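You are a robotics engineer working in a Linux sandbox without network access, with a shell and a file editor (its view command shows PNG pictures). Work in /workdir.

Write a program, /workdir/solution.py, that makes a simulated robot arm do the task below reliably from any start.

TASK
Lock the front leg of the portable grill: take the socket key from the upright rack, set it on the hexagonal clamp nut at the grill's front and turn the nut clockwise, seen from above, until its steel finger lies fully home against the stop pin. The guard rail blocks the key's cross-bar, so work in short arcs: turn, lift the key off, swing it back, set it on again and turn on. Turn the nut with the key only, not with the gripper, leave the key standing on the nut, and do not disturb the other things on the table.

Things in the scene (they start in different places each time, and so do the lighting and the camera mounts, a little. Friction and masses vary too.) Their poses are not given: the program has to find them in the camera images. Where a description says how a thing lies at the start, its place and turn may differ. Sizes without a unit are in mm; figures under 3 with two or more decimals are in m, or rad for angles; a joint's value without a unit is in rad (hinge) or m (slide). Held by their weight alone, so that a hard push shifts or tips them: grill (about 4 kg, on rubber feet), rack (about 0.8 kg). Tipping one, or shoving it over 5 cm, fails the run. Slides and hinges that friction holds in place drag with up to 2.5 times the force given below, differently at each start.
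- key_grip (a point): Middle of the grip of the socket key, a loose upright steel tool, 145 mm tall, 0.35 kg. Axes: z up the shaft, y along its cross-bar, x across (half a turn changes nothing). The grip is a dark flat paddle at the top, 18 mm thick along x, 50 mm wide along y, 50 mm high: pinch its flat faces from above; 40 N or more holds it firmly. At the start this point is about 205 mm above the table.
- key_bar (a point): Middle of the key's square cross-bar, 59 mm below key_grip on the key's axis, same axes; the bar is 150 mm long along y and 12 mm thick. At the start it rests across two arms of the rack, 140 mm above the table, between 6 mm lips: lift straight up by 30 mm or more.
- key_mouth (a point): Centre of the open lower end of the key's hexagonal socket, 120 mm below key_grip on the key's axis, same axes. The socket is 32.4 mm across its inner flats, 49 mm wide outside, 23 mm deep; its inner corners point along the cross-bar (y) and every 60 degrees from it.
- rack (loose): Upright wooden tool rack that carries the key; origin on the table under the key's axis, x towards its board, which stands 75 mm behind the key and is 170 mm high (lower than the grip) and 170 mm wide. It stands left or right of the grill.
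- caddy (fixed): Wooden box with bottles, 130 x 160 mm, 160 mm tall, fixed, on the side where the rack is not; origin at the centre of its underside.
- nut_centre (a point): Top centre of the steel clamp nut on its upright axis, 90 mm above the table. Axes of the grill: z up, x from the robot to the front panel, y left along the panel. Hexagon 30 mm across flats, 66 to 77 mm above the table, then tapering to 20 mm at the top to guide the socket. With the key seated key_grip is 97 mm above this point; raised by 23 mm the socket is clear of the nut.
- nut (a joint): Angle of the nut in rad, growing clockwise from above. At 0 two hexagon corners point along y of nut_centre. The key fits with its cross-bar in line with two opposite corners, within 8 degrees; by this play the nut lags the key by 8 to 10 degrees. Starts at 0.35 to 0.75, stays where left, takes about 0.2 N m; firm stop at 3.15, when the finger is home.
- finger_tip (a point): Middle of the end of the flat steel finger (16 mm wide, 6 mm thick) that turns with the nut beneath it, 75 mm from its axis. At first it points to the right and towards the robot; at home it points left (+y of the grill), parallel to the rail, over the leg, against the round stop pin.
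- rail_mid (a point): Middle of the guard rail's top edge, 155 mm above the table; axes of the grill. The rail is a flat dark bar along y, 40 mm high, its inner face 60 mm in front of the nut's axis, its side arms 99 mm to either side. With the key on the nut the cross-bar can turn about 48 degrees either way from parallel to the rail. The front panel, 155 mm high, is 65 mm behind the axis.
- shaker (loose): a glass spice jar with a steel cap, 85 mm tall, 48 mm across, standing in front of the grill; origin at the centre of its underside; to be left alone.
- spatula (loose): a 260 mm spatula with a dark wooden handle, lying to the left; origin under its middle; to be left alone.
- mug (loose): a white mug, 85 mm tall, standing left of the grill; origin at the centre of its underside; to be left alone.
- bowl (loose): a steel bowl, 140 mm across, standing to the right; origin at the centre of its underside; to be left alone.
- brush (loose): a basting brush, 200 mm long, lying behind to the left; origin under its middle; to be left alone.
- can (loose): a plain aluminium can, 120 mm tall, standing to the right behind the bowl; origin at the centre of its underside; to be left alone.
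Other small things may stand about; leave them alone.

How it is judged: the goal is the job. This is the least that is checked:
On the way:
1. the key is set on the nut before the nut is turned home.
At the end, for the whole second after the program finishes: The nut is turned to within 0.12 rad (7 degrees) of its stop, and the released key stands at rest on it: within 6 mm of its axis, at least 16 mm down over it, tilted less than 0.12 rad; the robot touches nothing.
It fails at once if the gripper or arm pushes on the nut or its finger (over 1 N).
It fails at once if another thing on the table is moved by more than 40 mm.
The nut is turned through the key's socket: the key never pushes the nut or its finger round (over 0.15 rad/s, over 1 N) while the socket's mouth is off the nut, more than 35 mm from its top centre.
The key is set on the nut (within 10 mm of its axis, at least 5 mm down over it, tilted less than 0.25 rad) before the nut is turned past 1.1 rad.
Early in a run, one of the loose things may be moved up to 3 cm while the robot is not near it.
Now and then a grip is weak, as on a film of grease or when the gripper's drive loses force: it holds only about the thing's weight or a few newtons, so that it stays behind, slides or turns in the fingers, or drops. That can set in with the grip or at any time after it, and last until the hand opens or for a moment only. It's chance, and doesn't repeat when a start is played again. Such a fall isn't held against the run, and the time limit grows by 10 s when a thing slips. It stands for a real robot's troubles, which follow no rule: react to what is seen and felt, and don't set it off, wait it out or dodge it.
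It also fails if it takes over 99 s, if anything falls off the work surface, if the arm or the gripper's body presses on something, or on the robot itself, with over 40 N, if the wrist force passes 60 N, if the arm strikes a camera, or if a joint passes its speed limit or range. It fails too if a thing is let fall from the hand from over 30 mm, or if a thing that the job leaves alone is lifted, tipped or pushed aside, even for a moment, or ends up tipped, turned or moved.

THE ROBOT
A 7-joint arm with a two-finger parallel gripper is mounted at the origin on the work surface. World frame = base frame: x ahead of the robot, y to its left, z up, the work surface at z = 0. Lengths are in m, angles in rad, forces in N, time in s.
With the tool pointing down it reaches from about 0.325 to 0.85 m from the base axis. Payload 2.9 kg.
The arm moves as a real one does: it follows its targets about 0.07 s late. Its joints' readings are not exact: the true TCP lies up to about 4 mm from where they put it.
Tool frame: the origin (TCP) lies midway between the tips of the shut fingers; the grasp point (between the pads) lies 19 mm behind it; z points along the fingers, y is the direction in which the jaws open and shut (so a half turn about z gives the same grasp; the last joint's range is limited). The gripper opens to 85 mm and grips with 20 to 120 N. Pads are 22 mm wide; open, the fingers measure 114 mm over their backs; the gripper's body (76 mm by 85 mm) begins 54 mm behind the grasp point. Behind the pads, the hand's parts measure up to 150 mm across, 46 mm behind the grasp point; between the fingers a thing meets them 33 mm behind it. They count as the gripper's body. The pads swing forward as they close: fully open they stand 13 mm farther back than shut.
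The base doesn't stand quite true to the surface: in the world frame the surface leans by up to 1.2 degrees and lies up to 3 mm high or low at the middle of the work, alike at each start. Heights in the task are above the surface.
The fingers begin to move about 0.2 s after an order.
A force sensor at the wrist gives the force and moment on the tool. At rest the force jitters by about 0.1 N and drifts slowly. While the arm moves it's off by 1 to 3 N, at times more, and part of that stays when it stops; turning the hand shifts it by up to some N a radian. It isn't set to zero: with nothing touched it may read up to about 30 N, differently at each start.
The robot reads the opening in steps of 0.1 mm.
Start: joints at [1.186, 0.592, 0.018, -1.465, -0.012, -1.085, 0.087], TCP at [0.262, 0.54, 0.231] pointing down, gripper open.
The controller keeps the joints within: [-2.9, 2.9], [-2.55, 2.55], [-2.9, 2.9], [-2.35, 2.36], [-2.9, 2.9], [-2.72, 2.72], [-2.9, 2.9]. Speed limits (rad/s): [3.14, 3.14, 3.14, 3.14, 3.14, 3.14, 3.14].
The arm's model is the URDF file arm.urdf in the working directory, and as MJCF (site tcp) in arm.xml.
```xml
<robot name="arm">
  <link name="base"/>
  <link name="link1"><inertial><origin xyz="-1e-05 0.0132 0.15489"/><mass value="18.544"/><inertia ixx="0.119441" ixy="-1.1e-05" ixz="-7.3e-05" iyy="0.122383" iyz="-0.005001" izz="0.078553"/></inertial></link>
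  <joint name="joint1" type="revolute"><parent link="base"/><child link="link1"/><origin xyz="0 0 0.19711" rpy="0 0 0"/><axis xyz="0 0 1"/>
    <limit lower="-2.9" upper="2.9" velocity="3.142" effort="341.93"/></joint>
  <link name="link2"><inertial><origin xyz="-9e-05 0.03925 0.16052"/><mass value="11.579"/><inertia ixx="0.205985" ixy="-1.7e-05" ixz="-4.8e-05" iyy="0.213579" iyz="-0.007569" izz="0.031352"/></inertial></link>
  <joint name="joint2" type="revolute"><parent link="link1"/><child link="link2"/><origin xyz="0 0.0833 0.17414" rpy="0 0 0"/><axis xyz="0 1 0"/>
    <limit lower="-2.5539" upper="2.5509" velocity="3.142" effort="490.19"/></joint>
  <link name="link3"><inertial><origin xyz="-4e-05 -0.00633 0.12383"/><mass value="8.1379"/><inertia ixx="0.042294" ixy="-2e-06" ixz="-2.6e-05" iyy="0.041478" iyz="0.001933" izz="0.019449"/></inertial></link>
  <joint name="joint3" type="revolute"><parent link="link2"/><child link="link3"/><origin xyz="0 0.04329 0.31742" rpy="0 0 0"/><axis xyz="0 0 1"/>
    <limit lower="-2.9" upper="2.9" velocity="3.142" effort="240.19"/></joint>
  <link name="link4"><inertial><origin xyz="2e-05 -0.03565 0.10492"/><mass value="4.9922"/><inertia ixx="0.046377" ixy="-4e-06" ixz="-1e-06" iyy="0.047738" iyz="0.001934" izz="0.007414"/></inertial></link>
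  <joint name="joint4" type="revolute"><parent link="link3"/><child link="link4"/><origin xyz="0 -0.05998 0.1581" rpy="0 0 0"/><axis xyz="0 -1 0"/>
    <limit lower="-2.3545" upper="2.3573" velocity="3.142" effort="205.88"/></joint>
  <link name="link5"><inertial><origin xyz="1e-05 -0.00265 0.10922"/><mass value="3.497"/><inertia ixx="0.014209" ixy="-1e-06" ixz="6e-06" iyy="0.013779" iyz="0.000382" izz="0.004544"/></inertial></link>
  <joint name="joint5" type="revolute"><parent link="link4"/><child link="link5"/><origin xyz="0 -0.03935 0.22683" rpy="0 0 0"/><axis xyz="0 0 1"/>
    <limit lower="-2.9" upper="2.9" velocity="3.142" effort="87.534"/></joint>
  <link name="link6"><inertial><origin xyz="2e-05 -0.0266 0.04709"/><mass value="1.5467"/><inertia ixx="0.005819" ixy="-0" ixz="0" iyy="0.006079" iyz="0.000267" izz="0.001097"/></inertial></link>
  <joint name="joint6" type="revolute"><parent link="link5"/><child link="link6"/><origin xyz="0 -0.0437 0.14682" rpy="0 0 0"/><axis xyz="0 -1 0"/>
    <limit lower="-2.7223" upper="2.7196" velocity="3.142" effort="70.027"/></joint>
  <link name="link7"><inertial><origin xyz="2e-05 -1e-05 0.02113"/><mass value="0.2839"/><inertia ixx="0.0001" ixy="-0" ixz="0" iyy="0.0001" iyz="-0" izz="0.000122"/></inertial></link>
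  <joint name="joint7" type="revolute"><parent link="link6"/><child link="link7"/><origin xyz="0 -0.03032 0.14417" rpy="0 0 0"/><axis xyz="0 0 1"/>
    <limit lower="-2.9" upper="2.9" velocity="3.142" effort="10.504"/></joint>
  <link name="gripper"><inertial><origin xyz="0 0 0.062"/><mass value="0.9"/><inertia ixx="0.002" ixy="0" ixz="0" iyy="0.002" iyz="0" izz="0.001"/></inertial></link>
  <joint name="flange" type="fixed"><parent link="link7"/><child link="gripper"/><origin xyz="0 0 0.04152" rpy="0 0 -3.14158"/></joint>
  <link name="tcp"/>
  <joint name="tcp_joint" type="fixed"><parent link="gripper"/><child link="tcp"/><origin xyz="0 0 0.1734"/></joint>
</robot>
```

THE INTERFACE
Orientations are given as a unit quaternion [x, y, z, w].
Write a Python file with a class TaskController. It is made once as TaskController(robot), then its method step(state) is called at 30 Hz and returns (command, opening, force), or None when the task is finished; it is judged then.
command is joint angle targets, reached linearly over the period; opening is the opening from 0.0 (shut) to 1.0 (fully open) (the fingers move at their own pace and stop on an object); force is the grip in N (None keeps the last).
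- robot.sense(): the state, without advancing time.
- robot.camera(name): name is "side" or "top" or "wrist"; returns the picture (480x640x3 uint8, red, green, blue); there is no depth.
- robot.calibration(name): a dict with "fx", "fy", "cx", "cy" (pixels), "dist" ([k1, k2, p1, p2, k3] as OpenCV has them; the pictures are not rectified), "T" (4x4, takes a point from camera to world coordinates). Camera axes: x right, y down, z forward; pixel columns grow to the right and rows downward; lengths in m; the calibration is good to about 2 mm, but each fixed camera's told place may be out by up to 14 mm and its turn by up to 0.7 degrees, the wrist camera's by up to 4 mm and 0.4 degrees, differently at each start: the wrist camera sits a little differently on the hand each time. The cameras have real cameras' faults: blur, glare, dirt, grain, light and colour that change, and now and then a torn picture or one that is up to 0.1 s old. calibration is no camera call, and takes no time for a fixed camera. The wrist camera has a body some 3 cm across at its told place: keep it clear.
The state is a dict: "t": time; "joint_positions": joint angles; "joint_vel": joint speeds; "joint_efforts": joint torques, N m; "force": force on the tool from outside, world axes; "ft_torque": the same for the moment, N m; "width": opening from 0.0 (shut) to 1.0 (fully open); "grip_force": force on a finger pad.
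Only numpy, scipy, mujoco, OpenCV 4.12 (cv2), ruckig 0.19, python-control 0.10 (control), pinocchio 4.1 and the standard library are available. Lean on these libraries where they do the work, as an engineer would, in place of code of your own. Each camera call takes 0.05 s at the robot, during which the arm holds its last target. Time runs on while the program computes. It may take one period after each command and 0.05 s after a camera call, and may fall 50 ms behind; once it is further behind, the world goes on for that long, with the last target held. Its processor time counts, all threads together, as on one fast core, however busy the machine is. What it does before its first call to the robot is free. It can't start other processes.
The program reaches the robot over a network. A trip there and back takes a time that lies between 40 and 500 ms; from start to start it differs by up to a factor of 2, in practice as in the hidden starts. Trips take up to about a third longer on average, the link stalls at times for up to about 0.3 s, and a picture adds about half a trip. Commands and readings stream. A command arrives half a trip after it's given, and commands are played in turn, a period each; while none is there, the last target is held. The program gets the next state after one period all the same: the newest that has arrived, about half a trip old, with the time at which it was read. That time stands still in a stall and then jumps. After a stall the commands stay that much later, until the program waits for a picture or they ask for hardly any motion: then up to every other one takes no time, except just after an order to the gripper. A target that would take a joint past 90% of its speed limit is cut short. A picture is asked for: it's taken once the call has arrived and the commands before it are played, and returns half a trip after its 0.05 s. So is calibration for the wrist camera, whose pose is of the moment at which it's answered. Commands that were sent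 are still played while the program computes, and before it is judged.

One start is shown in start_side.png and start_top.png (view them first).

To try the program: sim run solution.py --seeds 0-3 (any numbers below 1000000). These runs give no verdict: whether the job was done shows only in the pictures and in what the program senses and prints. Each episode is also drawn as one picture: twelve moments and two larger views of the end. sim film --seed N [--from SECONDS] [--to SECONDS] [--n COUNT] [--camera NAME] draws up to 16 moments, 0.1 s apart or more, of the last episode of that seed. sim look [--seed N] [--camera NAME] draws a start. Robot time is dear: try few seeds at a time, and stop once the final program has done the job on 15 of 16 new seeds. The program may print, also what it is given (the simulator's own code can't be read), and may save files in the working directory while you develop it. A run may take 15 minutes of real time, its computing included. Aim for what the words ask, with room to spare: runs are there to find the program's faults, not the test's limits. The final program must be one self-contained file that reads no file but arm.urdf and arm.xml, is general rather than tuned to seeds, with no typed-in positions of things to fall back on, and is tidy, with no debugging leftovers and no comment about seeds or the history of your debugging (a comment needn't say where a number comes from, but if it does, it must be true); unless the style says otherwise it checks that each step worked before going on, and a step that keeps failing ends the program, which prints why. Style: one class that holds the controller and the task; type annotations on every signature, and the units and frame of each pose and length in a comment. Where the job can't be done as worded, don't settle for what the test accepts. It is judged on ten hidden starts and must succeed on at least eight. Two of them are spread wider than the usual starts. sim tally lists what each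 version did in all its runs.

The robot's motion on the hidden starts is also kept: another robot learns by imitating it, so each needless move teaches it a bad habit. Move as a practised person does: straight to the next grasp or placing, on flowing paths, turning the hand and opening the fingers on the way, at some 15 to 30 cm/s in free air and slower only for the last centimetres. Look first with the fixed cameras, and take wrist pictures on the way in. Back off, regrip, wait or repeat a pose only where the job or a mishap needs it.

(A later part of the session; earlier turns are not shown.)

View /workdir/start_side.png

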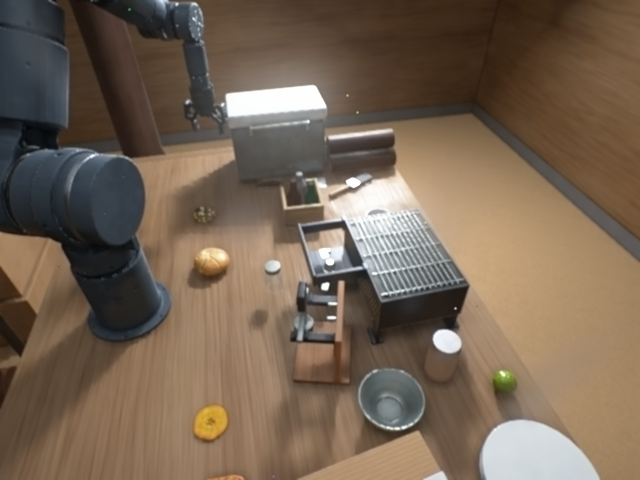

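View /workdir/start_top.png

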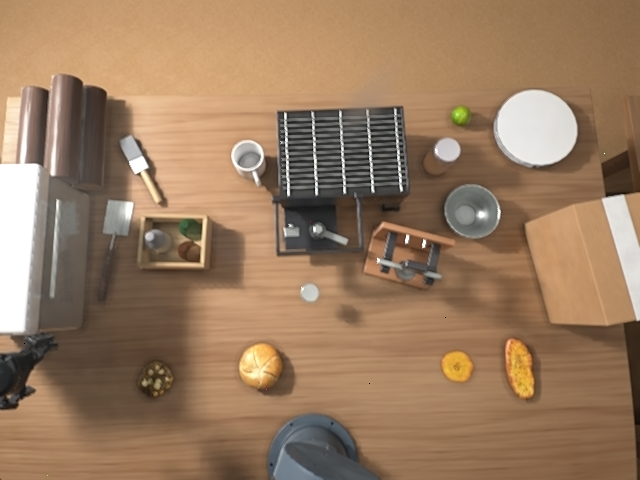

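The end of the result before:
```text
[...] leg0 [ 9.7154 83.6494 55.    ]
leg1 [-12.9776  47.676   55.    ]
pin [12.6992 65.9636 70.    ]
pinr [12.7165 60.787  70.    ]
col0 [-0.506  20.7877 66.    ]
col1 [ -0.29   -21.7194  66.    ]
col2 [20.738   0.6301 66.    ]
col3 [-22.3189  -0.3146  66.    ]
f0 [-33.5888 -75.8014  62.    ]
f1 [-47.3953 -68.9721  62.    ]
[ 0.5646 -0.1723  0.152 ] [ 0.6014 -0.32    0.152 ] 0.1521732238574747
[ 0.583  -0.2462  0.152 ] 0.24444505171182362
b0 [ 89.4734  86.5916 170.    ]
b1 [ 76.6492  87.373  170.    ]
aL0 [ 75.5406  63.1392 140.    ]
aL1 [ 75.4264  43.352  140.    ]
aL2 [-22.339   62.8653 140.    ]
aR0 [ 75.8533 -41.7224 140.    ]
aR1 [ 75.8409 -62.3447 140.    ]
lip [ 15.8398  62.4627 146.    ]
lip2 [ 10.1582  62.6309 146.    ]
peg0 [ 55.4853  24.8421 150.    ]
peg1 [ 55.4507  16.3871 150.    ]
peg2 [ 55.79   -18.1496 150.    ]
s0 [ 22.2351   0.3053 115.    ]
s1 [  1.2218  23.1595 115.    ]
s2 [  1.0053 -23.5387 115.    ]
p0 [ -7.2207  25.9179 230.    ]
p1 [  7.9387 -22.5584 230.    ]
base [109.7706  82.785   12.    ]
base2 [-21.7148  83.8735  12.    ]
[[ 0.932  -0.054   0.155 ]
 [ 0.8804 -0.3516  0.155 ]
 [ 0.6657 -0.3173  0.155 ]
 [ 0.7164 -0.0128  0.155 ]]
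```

```bash
cd /workdir/dev; cat > ba.py <<'E'
from common import *
from scipy.spatial.transform import Rotation as Rot
from scipy.optimize import least_squares
import json,sys
def se3(v):
    T=np.eye(4); T[:3,:3]=Rot.from_rotvec(v[3:]).as_matrix(); T[:3,3]=v[:3]; return T
def box(x0,x1,y0,y1,z0,z1): return (np.array([[x0,y0],[x1,y0],[x1,y1],[x0,y1]])/1e3,z0/1e3,z1/1e3)
def cyl(x,y,r,z0,z1,n=24,a0=0): a=np.arange(n)*2*np.pi/n+a0; return (np.c_[x+r*np.cos(a),y+r*np.sin(a)]/1e3,z0/1e3,z1/1e3)
D=dict(ro=-68,ri=-60,rb=115,ao=103,ai=95,atop=155,px0=-46,pyl=82,pyr=-52,pz=52,pzb=46,lx=11,ly0=46,ly1=81,lz=57,pinx=13,piny=63,pinr=5,pinz=70,colr=21,colz=66,fz=63,fw=8,fl=75,panel=65,pi=70,wl=92,qx0=61,qx1=73,qy0=89,qy1=111,qz=158,hexr=11.55,
 bx0=75,bx1=88,bw=85,bz=170,ay0=42,ay1=62,ax=-22,az=140,azb=130,sr=24,sz=115,barl=75,barw=6,barz=152,gx=9,gy=25,gz0=180,gz1=230,
 pady=42.5,padt=7.5,padx=11,padz=-13,padz0=-50)
FIX=dict(ri=.01,barz=.01,fw=.3,fl=.3,panel=.5,barl=.3,pady=.3,padx=.5,padz=.5,gx=.5,gy=.5,gz1=.5,gz0=.5,hexr=.3)
def model(d):
    g=lambda *k:[(-d[x[1:]] if x[0]=='-' else d[x]) if isinstance(x,str) else x for x in k]
    B=lambda *k: box(*g(*k))
    return dict(
    grill=[B('ro','ri','-ao','ao','rb',155),B('ri','qx0','ai','ao','rb','atop'),B('ri','qx0','-ao','-ai','rb','atop'),B('px0','panel','pyr','pyl','pzb','pz'),B('-lx','lx','ly0','ly1','pz','lz'),
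      cyl(*g('pinx','piny','pinr','lz','pinz'),12),cyl(*g(0,0,'colr','fz','colz')),B('panel',285,-213,'wl',50,155),B('qx0','qx1','qy0','qy1',110,'qz'),B('qx0','qx1','-qy1','-qy0',110,'qz')],
    nut=[box(-d['fw'],d['fw'],-d['fl'],-20,d['fz']-6,d['fz']),cyl(0,0,d['hexr'],89.5,90,6,np.pi/2)],
    rack=[B('bx0','bx1','-bw','bw',12,'bz'),B('ax','bx0','ay0','ay1','azb','az'),B('ax','bx0','-ay1','-ay0','azb','az')],
    key=[box(-d['barw'],d['barw'],-d['barl'],d['barl'],d['barz']-12,d['barz']),B('-gx','gx','-gy','gy','gz0','gz1'),cyl(*g(0,0,'sr','sz','sz'))[:1]+(d['sz']/1e3-.004,d['sz']/1e3)],
    hand=[box(-d['padx'],d['padx'],d['pady'],d['pady']+d['padt'],d['padz0'],d['padz']),box(-d['padx'],d['padx'],-d['pady']-d['padt'],-d['pady'],d['padz0'],d['padz'])])
def edges(s):
    p,z0,z1=s; q=np.roll(p,-1,0); t=q-p; n=np.c_[t[:,1],-t[:,0],0*t[:,0]]; n/=np.linalg.norm(n,axis=1)[:,None]; N=len(p)
    h=lambda p,z:np.c_[p,np.full(N,z)]; up=np.tile([0,0,1.],(N,1))
    return np.r_[h(p,z1),h(p,z0),h(p,z0)],np.r_[h(q,z1),h(q,z0),h(p,z1)],np.r_[up,-up,np.roll(n,1,0)],np.r_[n,n,n],np.r_[np.c_[n,(n[:,:2]*p).sum(1)],[[0,0,1,z1],[0,0,-1,-z0]]]
def sample(sol,counts=None):
    E=[edges(s) for s in sol]; a,b,n1,n2=[np.vstack([e[i] for e in E]) for i in range(4)]
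    L=np.linalg.norm(b-a,axis=1)
    if counts is None: counts=np.maximum(1,np.round(L/.005)).astype(int)
    i=np.repeat(np.arange(len(a)),counts); u=np.concatenate([(np.arange(c)+.5)/c for c in counts])
    return dict(p=a[i]+(b-a)[i]*u[:,None],t=((b-a)/L[:,None])[i],n1=n1[i],n2=n2[i],pl=[e[4] for e in E],counts=counts,i=i)
def hidden(P,C,pls):
    h=np.zeros(len(P),bool)
    for pl in pls:
        s=P@pl[:,:3].T-pl[:,3]+3e-4; r=(C-P)@pl[:,:3].T; r[abs(r)<1e-9]=1e-9; t=-s/r
        h|=np.where(r<0,t,0).max(1)<np.where(r>0,t,1).min(1)
    return h
def pr(c,P):
    x=P[:,:2]/P[:,2:]; r=(x*x).sum(1,keepdims=True); return x*(1+c['dist'][0]*r+c['dist'][1]*r*r)*[c['fx'],c['fy']]+[c['cx'],c['cy']]
tf=lambda T,P:P@T[:3,:3].T+T[:3,3]
HM=np.zeros((480,640),np.uint8); cv2.fillPoly(HM,[np.array([(0,480),(30,440),(80,378),(150,380),(200,320),(225,300),(270,300),(270,400),(330,428),(500,428),(500,300),(560,300),(640,355),(640,480)])],1)
PM=np.zeros((480,640),np.uint8); PM[:372,:300]=1; PM[:335,300:]=1; PM[:420,480:565]=1
def match(img,uv,n,R):
    s=np.arange(-R-1,R+1.01,.5); t=np.c_[-n[:,1],n[:,0]]; prof=0
    for k in (-2,-1,0,1,2):
        g=(uv[:,None]+n[:,None]*s[None,:,None]+k*t[:,None]).astype(np.float32); prof=prof+cv2.remap(img,g[...,0],g[...,1],cv2.INTER_CUBIC)/5
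    G=np.linalg.norm(prof[:,2:]-prof[:,:-2],axis=2); s=s[1:-1]
    pk=(G[:,1:-1]>=G[:,2:])&(G[:,1:-1]>G[:,:-2]); sc=pk*G[:,1:-1]*np.exp(-.5*(s[1:-1]/(R*.7))**2); j=sc.argmax(1)+1; k=np.arange(len(uv))
    a,b,c=G[k,j-1],G[k,j],G[k,j+1]; return s[j]+.5*np.clip(.5*(a-c)/(a-2*b+c-1e-9),-1,1),b*pk[k,j-1]
if __name__=='__main__':
    P=[pickle.load(open(f'p1_{s}.pkl','rb'))[1] for s in (0,1)]
    HE=np.linalg.inv(fk(P[0][3][2]['joint_positions']))@P[0][3][1]['T']; print(HE)
    keys=list(D); V=[(s,i) for s in (0,1) for i in range(1,10)]
    x0=[np.array([D[k] for k in keys],float)]; sg=[np.array([FIX.get(k,5.) for k in keys])]; idx={}; pos=len(keys)
    def add(n,v,s):
        global pos
        idx[n]=slice(pos,pos+len(v)); pos+=len(v); x0.append(np.array(v,float)); sg.append(np.array(s,float))
    def init(s,view,uv,z): return back(P[s][view][1],[uv],z)[0]
    for s,(nu,ku,gy,ky,th) in enumerate([((380,228),(358.5,248.5),-.175,-.175+.02,.56),((391,178.5),(383.5,235),.16,.244,.53)]):
        n=init(s,3,nu,.09); k=init(s,8,ku,.152)
        add(('grill',s),[n[0],n[1],0,0,0,gy],[.02]*3+[.03,.03,.1]); add(('rack',s),[k[0],k[1],0,0,0,ky],[.02]*3+[.03,.03,.1]); add(('key',s),[0]*6,[.003,.003,1e-5,.002,.002,.03]); add(('nut',s),[th],[.3])
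        add(('he',s),[[0,0,0,0,0,0],[0.002,0,0,0,0,0]][s],[.003]*3+[.004]*3)
    for v in V: add(v,[0]*6,[.0005]*3+[.0008]*3)
    x0=np.concatenate(x0); sg=np.concatenate(sg); x=x0.copy()
    counts={b:sample(m_)['counts'] for b,m_ in model(D).items()}
    FK={v:fk(P[v[0]][v[1]][2]['joint_positions']) for v in V}
    IM={v:cv2.GaussianBlur(P[v[0]][v[1]][0].astype(np.float32),(0,0),.6) for v in V}
    cache={}
    def bodies(x):
        k=x[:len(keys)].tobytes()
        if k not in cache: cache[k]={b:sample(m_,counts[b]) for b,m_ in model(dict(zip(keys,x))).items()}
        return cache[k]
    def poses(x,v):
        s,i=v; he=HE@se3(x[idx['he',s]]); Ci=np.linalg.inv(FK[v]@se3(x[idx[v]])@he)
        if i<=5: G=Ci@se3(x[idx['grill',s]]); o=dict(grill=G,nut=G@se3([0,0,0,0,0,-x[idx['nut',s]][0]]))
        else: G=Ci@se3(x[idx['rack',s]]); o=dict(rack=G,key=G@se3(x[idx['key',s]]))
        o['hand']=np.linalg.inv(he); return o
    for R in (14,12,10,8,6,4,4,3,3,2,2):
        Bd=bodies(x); M=[]
        for v in V:
            c=P[v[0]][v[1]][1]; ps=poses(x,v)
            for b,T in ps.items():
                B=Bd[b]; C=np.linalg.inv(T)[:3,3]; e=C-B['p']; e/=np.linalg.norm(e,axis=1)[:,None]; f1=(e*B['n1']).sum(1); f2=(e*B['n2']).sum(1)
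                ok=(f1*f2<0)
                if b=='nut': ok|=(f1>0)&(B['p'][:,2]>.0899); ok&=~((B['p'][:,2]>.08)&(B['p'][:,2]<.0899))
                if R<4: ok|=(f1>.1)&(f2>.1)&((B['n1']*B['n2']).sum(1)<.1)&(b=='xx')
                for b2,T2 in ps.items():
                    if b2!='hand' or b=='hand': A=np.linalg.inv(T2)@T; ok&=~hidden(tf(A,B['p']),np.linalg.inv(T2)[:3,3],Bd[b2]['pl'])
                uv=pr(c,tf(T,B['p'])); t=pr(c,tf(T,B['p']+1e-3*B['t']))-uv; ok&=np.linalg.norm(t,axis=1)>.3; t/=np.linalg.norm(t,axis=1)[:,None]; n=np.c_[-t[:,1],t[:,0]]
                ok&=(uv>5).all(1)&(uv<[635,475]).all(1); ij=np.clip(uv,0,[639,479]).astype(int)
                ok&=(PM if b=='hand' else 1-HM)[ij[:,1],ij[:,0]]>0
                j=np.flatnonzero(ok); d,g=match(IM[v],uv[j],n[j],R); k=g>6; j=j[k]
                M.append((v,b,j,n[j],uv[j]+n[j]*d[k,None]))
        def res(x,only=None):
            Bd=bodies(x); ps={v:poses(x,v) for v in V}
            return np.concatenate([((pr(P[0][0][1],tf(ps[v][b],Bd[b]['p'][j]))-tg)*n).sum(1) for v,b,j,n,tg in M])
        r=res(x); J=np.array([(res(x+sg*1e-3*np.eye(len(x))[i])-r)/1e-3 for i in range(len(x))]).T; cache.clear()
        dx=np.zeros(len(x)); pw=np.ones(len(x)); 
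        if R>6: pw[:len(keys)]=400
        for it in range(8):
            w=1/(1+((r+J@dx)/(R/4))**2)/(R/2)**2
            H=J.T@(J*w[:,None])+np.diag(pw); dx=-np.linalg.solve(H,J.T@(w*r)+pw*(x-x0)/sg)
        x=x+dx*sg; r=res(x); print(R,len(r),np.median(abs(r)))
    sd=np.sqrt(np.diag(np.linalg.inv(H)))*sg
    print({k:f'{x[i]:.1f}+-{sd[i]:.1f}' for i,k in enumerate(keys)})
    for k,s in idx.items(): print(k,x[s]*1e3, sd[s]*1e3 if k[0]=='he' else '')
    for s in (0,1):
        o=[]
        for i in (1,2,3,4,6,7,8,9,5):
            im=cv2.resize(P[s][i][0],None,fx=2,fy=2,interpolation=cv2.INTER_CUBIC); ps=poses(x,(s,i))
            for v,b,j,n,tg in M:
                if v==(s,i):
                    uv=pr(P[0][0][1],tf(ps[b],bodies(x)[b]['p'][j]))
                    for p,e in zip(uv,abs(((uv-tg)*n).sum(1))): cv2.circle(im,tuple(np.round(p*2+.5).astype(int)),2,(0,255,0) if e<.8 else (255,0,0),-1)
            o.append(im[:850,300:])
        save(f'b{s}.png',np.vstack([np.hstack([o[0],o[3]]),np.hstack([o[5],o[6]])]))
E
time python ba.py
```

View /workdir/dev/b1.png

```text
[[-0.001  -0.9642 -0.2651  0.0671]
 [ 1.     -0.0008 -0.0008 -0.0212]
 [ 0.0005 -0.2651  0.9642 -0.1427]
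 [ 0.      0.      0.      1.    ]]
14 7015 1.519742999186876
12 6980 1.2352342147021398
10 6931 1.1322724324368032
8 6864 1.0095074651170526
6 6808 0.5002412658364336
4 6875 0.44568256301741394
4 6878 0.4407420341096637
3 6809 0.39501899163560095
3 6821 0.390866401916071
2 6637 0.3334526251454158
2 6596 0.3215300829417851
{'ro': '-66.9+-0.1', 'ri': '-60.0+-0.0', 'rb': '119.0+-0.2', 'ao': '102.8+-0.1', 'ai': '95.9+-0.1', 'atop': '150.5+-0.2', 'px0': '-45.3+-0.1', 'pyl': '85.1+-0.1', 'pyr': '-50.1+-0.1', 'pz': '58.6+-0.4', 'pzb': '47.3+-2.0', 'lx': '11.2+-0.1', 'ly0': '48.0+-0.2', 'ly1': '84.8+-0.2', 'lz': '61.7+-0.7', 'pinx': '13.6+-0.2', 'piny': '66.2+-0.2', 'pinr': '5.0+-0.1', 'pinz': '72.3+-1.0', 'colr': '21.5+-0.1', 'colz': '64.6+-0.6', 'fz': '66.8+-0.4', 'fw': '7.6+-0.1', 'fl': '75.0+-0.3', 'panel': '65.1+-0.1', 'pi': '70.0+-5.0', 'wl': '89.9+-0.1', 'qx0': '61.1+-0.1', 'qx1': '72.8+-0.2', 'qy0': '90.2+-0.2', 'qy1': '109.0+-0.2', 'qz': '155.6+-0.4', 'hexr': '11.6+-0.1', 'bx0': '75.7+-1.7', 'bx1': '89.2+-1.7', 'bw': '84.9+-0.2', 'bz': '169.6+-0.4', 'ay0': '42.8+-0.1', 'ay1': '62.3+-0.2', 'ax': '-22.4+-1.7', 'az': '141.0+-0.4', 'azb': '127.1+-0.5', 'sr': '22.8+-0.1', 'sz': '118.0+-0.9', 'barl': '74.9+-0.2', 'barw': '5.2+-0.1', 'barz': '152.0+-0.0', 'gx': '8.5+-0.1', 'gy': '23.6+-0.1', 'gz0': '179.8+-0.4', 'gz1': '229.7+-0.3', 'pady': '42.4+-0.1', 'padt': '7.4+-0.1', 'padx': '10.0+-0.1', 'padz': '-13.1+-0.5', 'padz0': '-50.0+-5.0'}
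('grill', 0) [ 636.3995 -100.8976    1.5384  -14.0067   -6.7683 -174.6231] 
('rack', 0) [ 276.7259 -340.8758   -0.4592  -13.7207   -2.1041 -163.1723] 
('key', 0) [-0.3408  0.4633 -0.0001 -0.7731  0.1414  7.8056] 
('nut', 0) [555.3828] 
('he', 0) [-1.6516 -1.8701  2.1793  7.2497  3.3073  5.0879] [0.1712 0.2124 0.5853 0.7601 0.8039 1.2129]
('grill', 1) [612.0347 130.8771  -1.7867 -19.6878  -2.2775 163.2645] 
('rack', 1) [ 586.5178 -250.564     1.4238  -19.4399    1.5863  250.2782] 
('key', 1) [-0.0407  0.0358  0.      0.0292 -0.1115 -0.9191] 
('nut', 1) [500.4971] 
('he', 1) [ 2.6423 -1.1678  1.7517  6.2531  0.7476  1.5738] [0.1675 0.2126 0.5874 0.7734 0.7994 1.2433]
(0, 1) [ 0.1074  0.193  -0.4    -0.0734 -0.0637  0.3425] 
(0, 2) [-0.8693  0.4019 -0.0365  0.1215 -0.0485  0.5612] 
(0, 3) [-0.651   0.1487  0.0674 -0.0104  0.129   0.5534] 
(0, 4) [ 0.0159  0.2969  0.1501  0.0383  0.0564 -0.7605] 
(0, 5) [-0.7031 -0.3152  0.2202  0.0342 -0.4058 -0.6966] 
(0, 6) [ 0.0248 -0.6377 -0.1381  0.2832 -0.0775  0.1634] 
(0, 7) [ 0.1737 -0.5592 -0.0495  0.3332  0.008   0.0576] 
(0, 8) [ 0.3084  0.2486 -0.3016 -0.1338  0.2159 -0.0258] 
(0, 9) [ 0.7685  1.3721  0.4904 -0.6223  0.5085 -0.1988] 
(1, 1) [-0.1566 -0.1508 -0.1391 -0.3302  0.1303  0.0592] 
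(1, 2) [ 0.0191  0.1536 -0.1239  0.1317 -0.1135 -0.3317] 
(1, 3) [-0.2678 -0.6559  0.5027  0.2139 -0.1335 -0.3165] 
(1, 4) [ 0.8087  0.1153  0.2115 -0.5043 -0.0066 -0.1902] 
(1, 5) [-0.1536 -0.091  -0.4535  0.2831  0.0739  0.7791] 
(1, 6) [-1.2204 -1.5399 -0.3181  0.8321 -0.6514 -0.1598] 
(1, 7) [ 0.6425  0.0799 -0.3279 -0.018   0.1279  0.2271] 
(1, 8) [-0.269   0.3828 -0.1978 -0.2026  0.1731  0.5198] 
(1, 9) [ 0.9871  0.6957  0.8461 -0.468   0.6283 -0.5917] 

real	0m14.998s
user	0m20.530s
sys	0m0.430s
```

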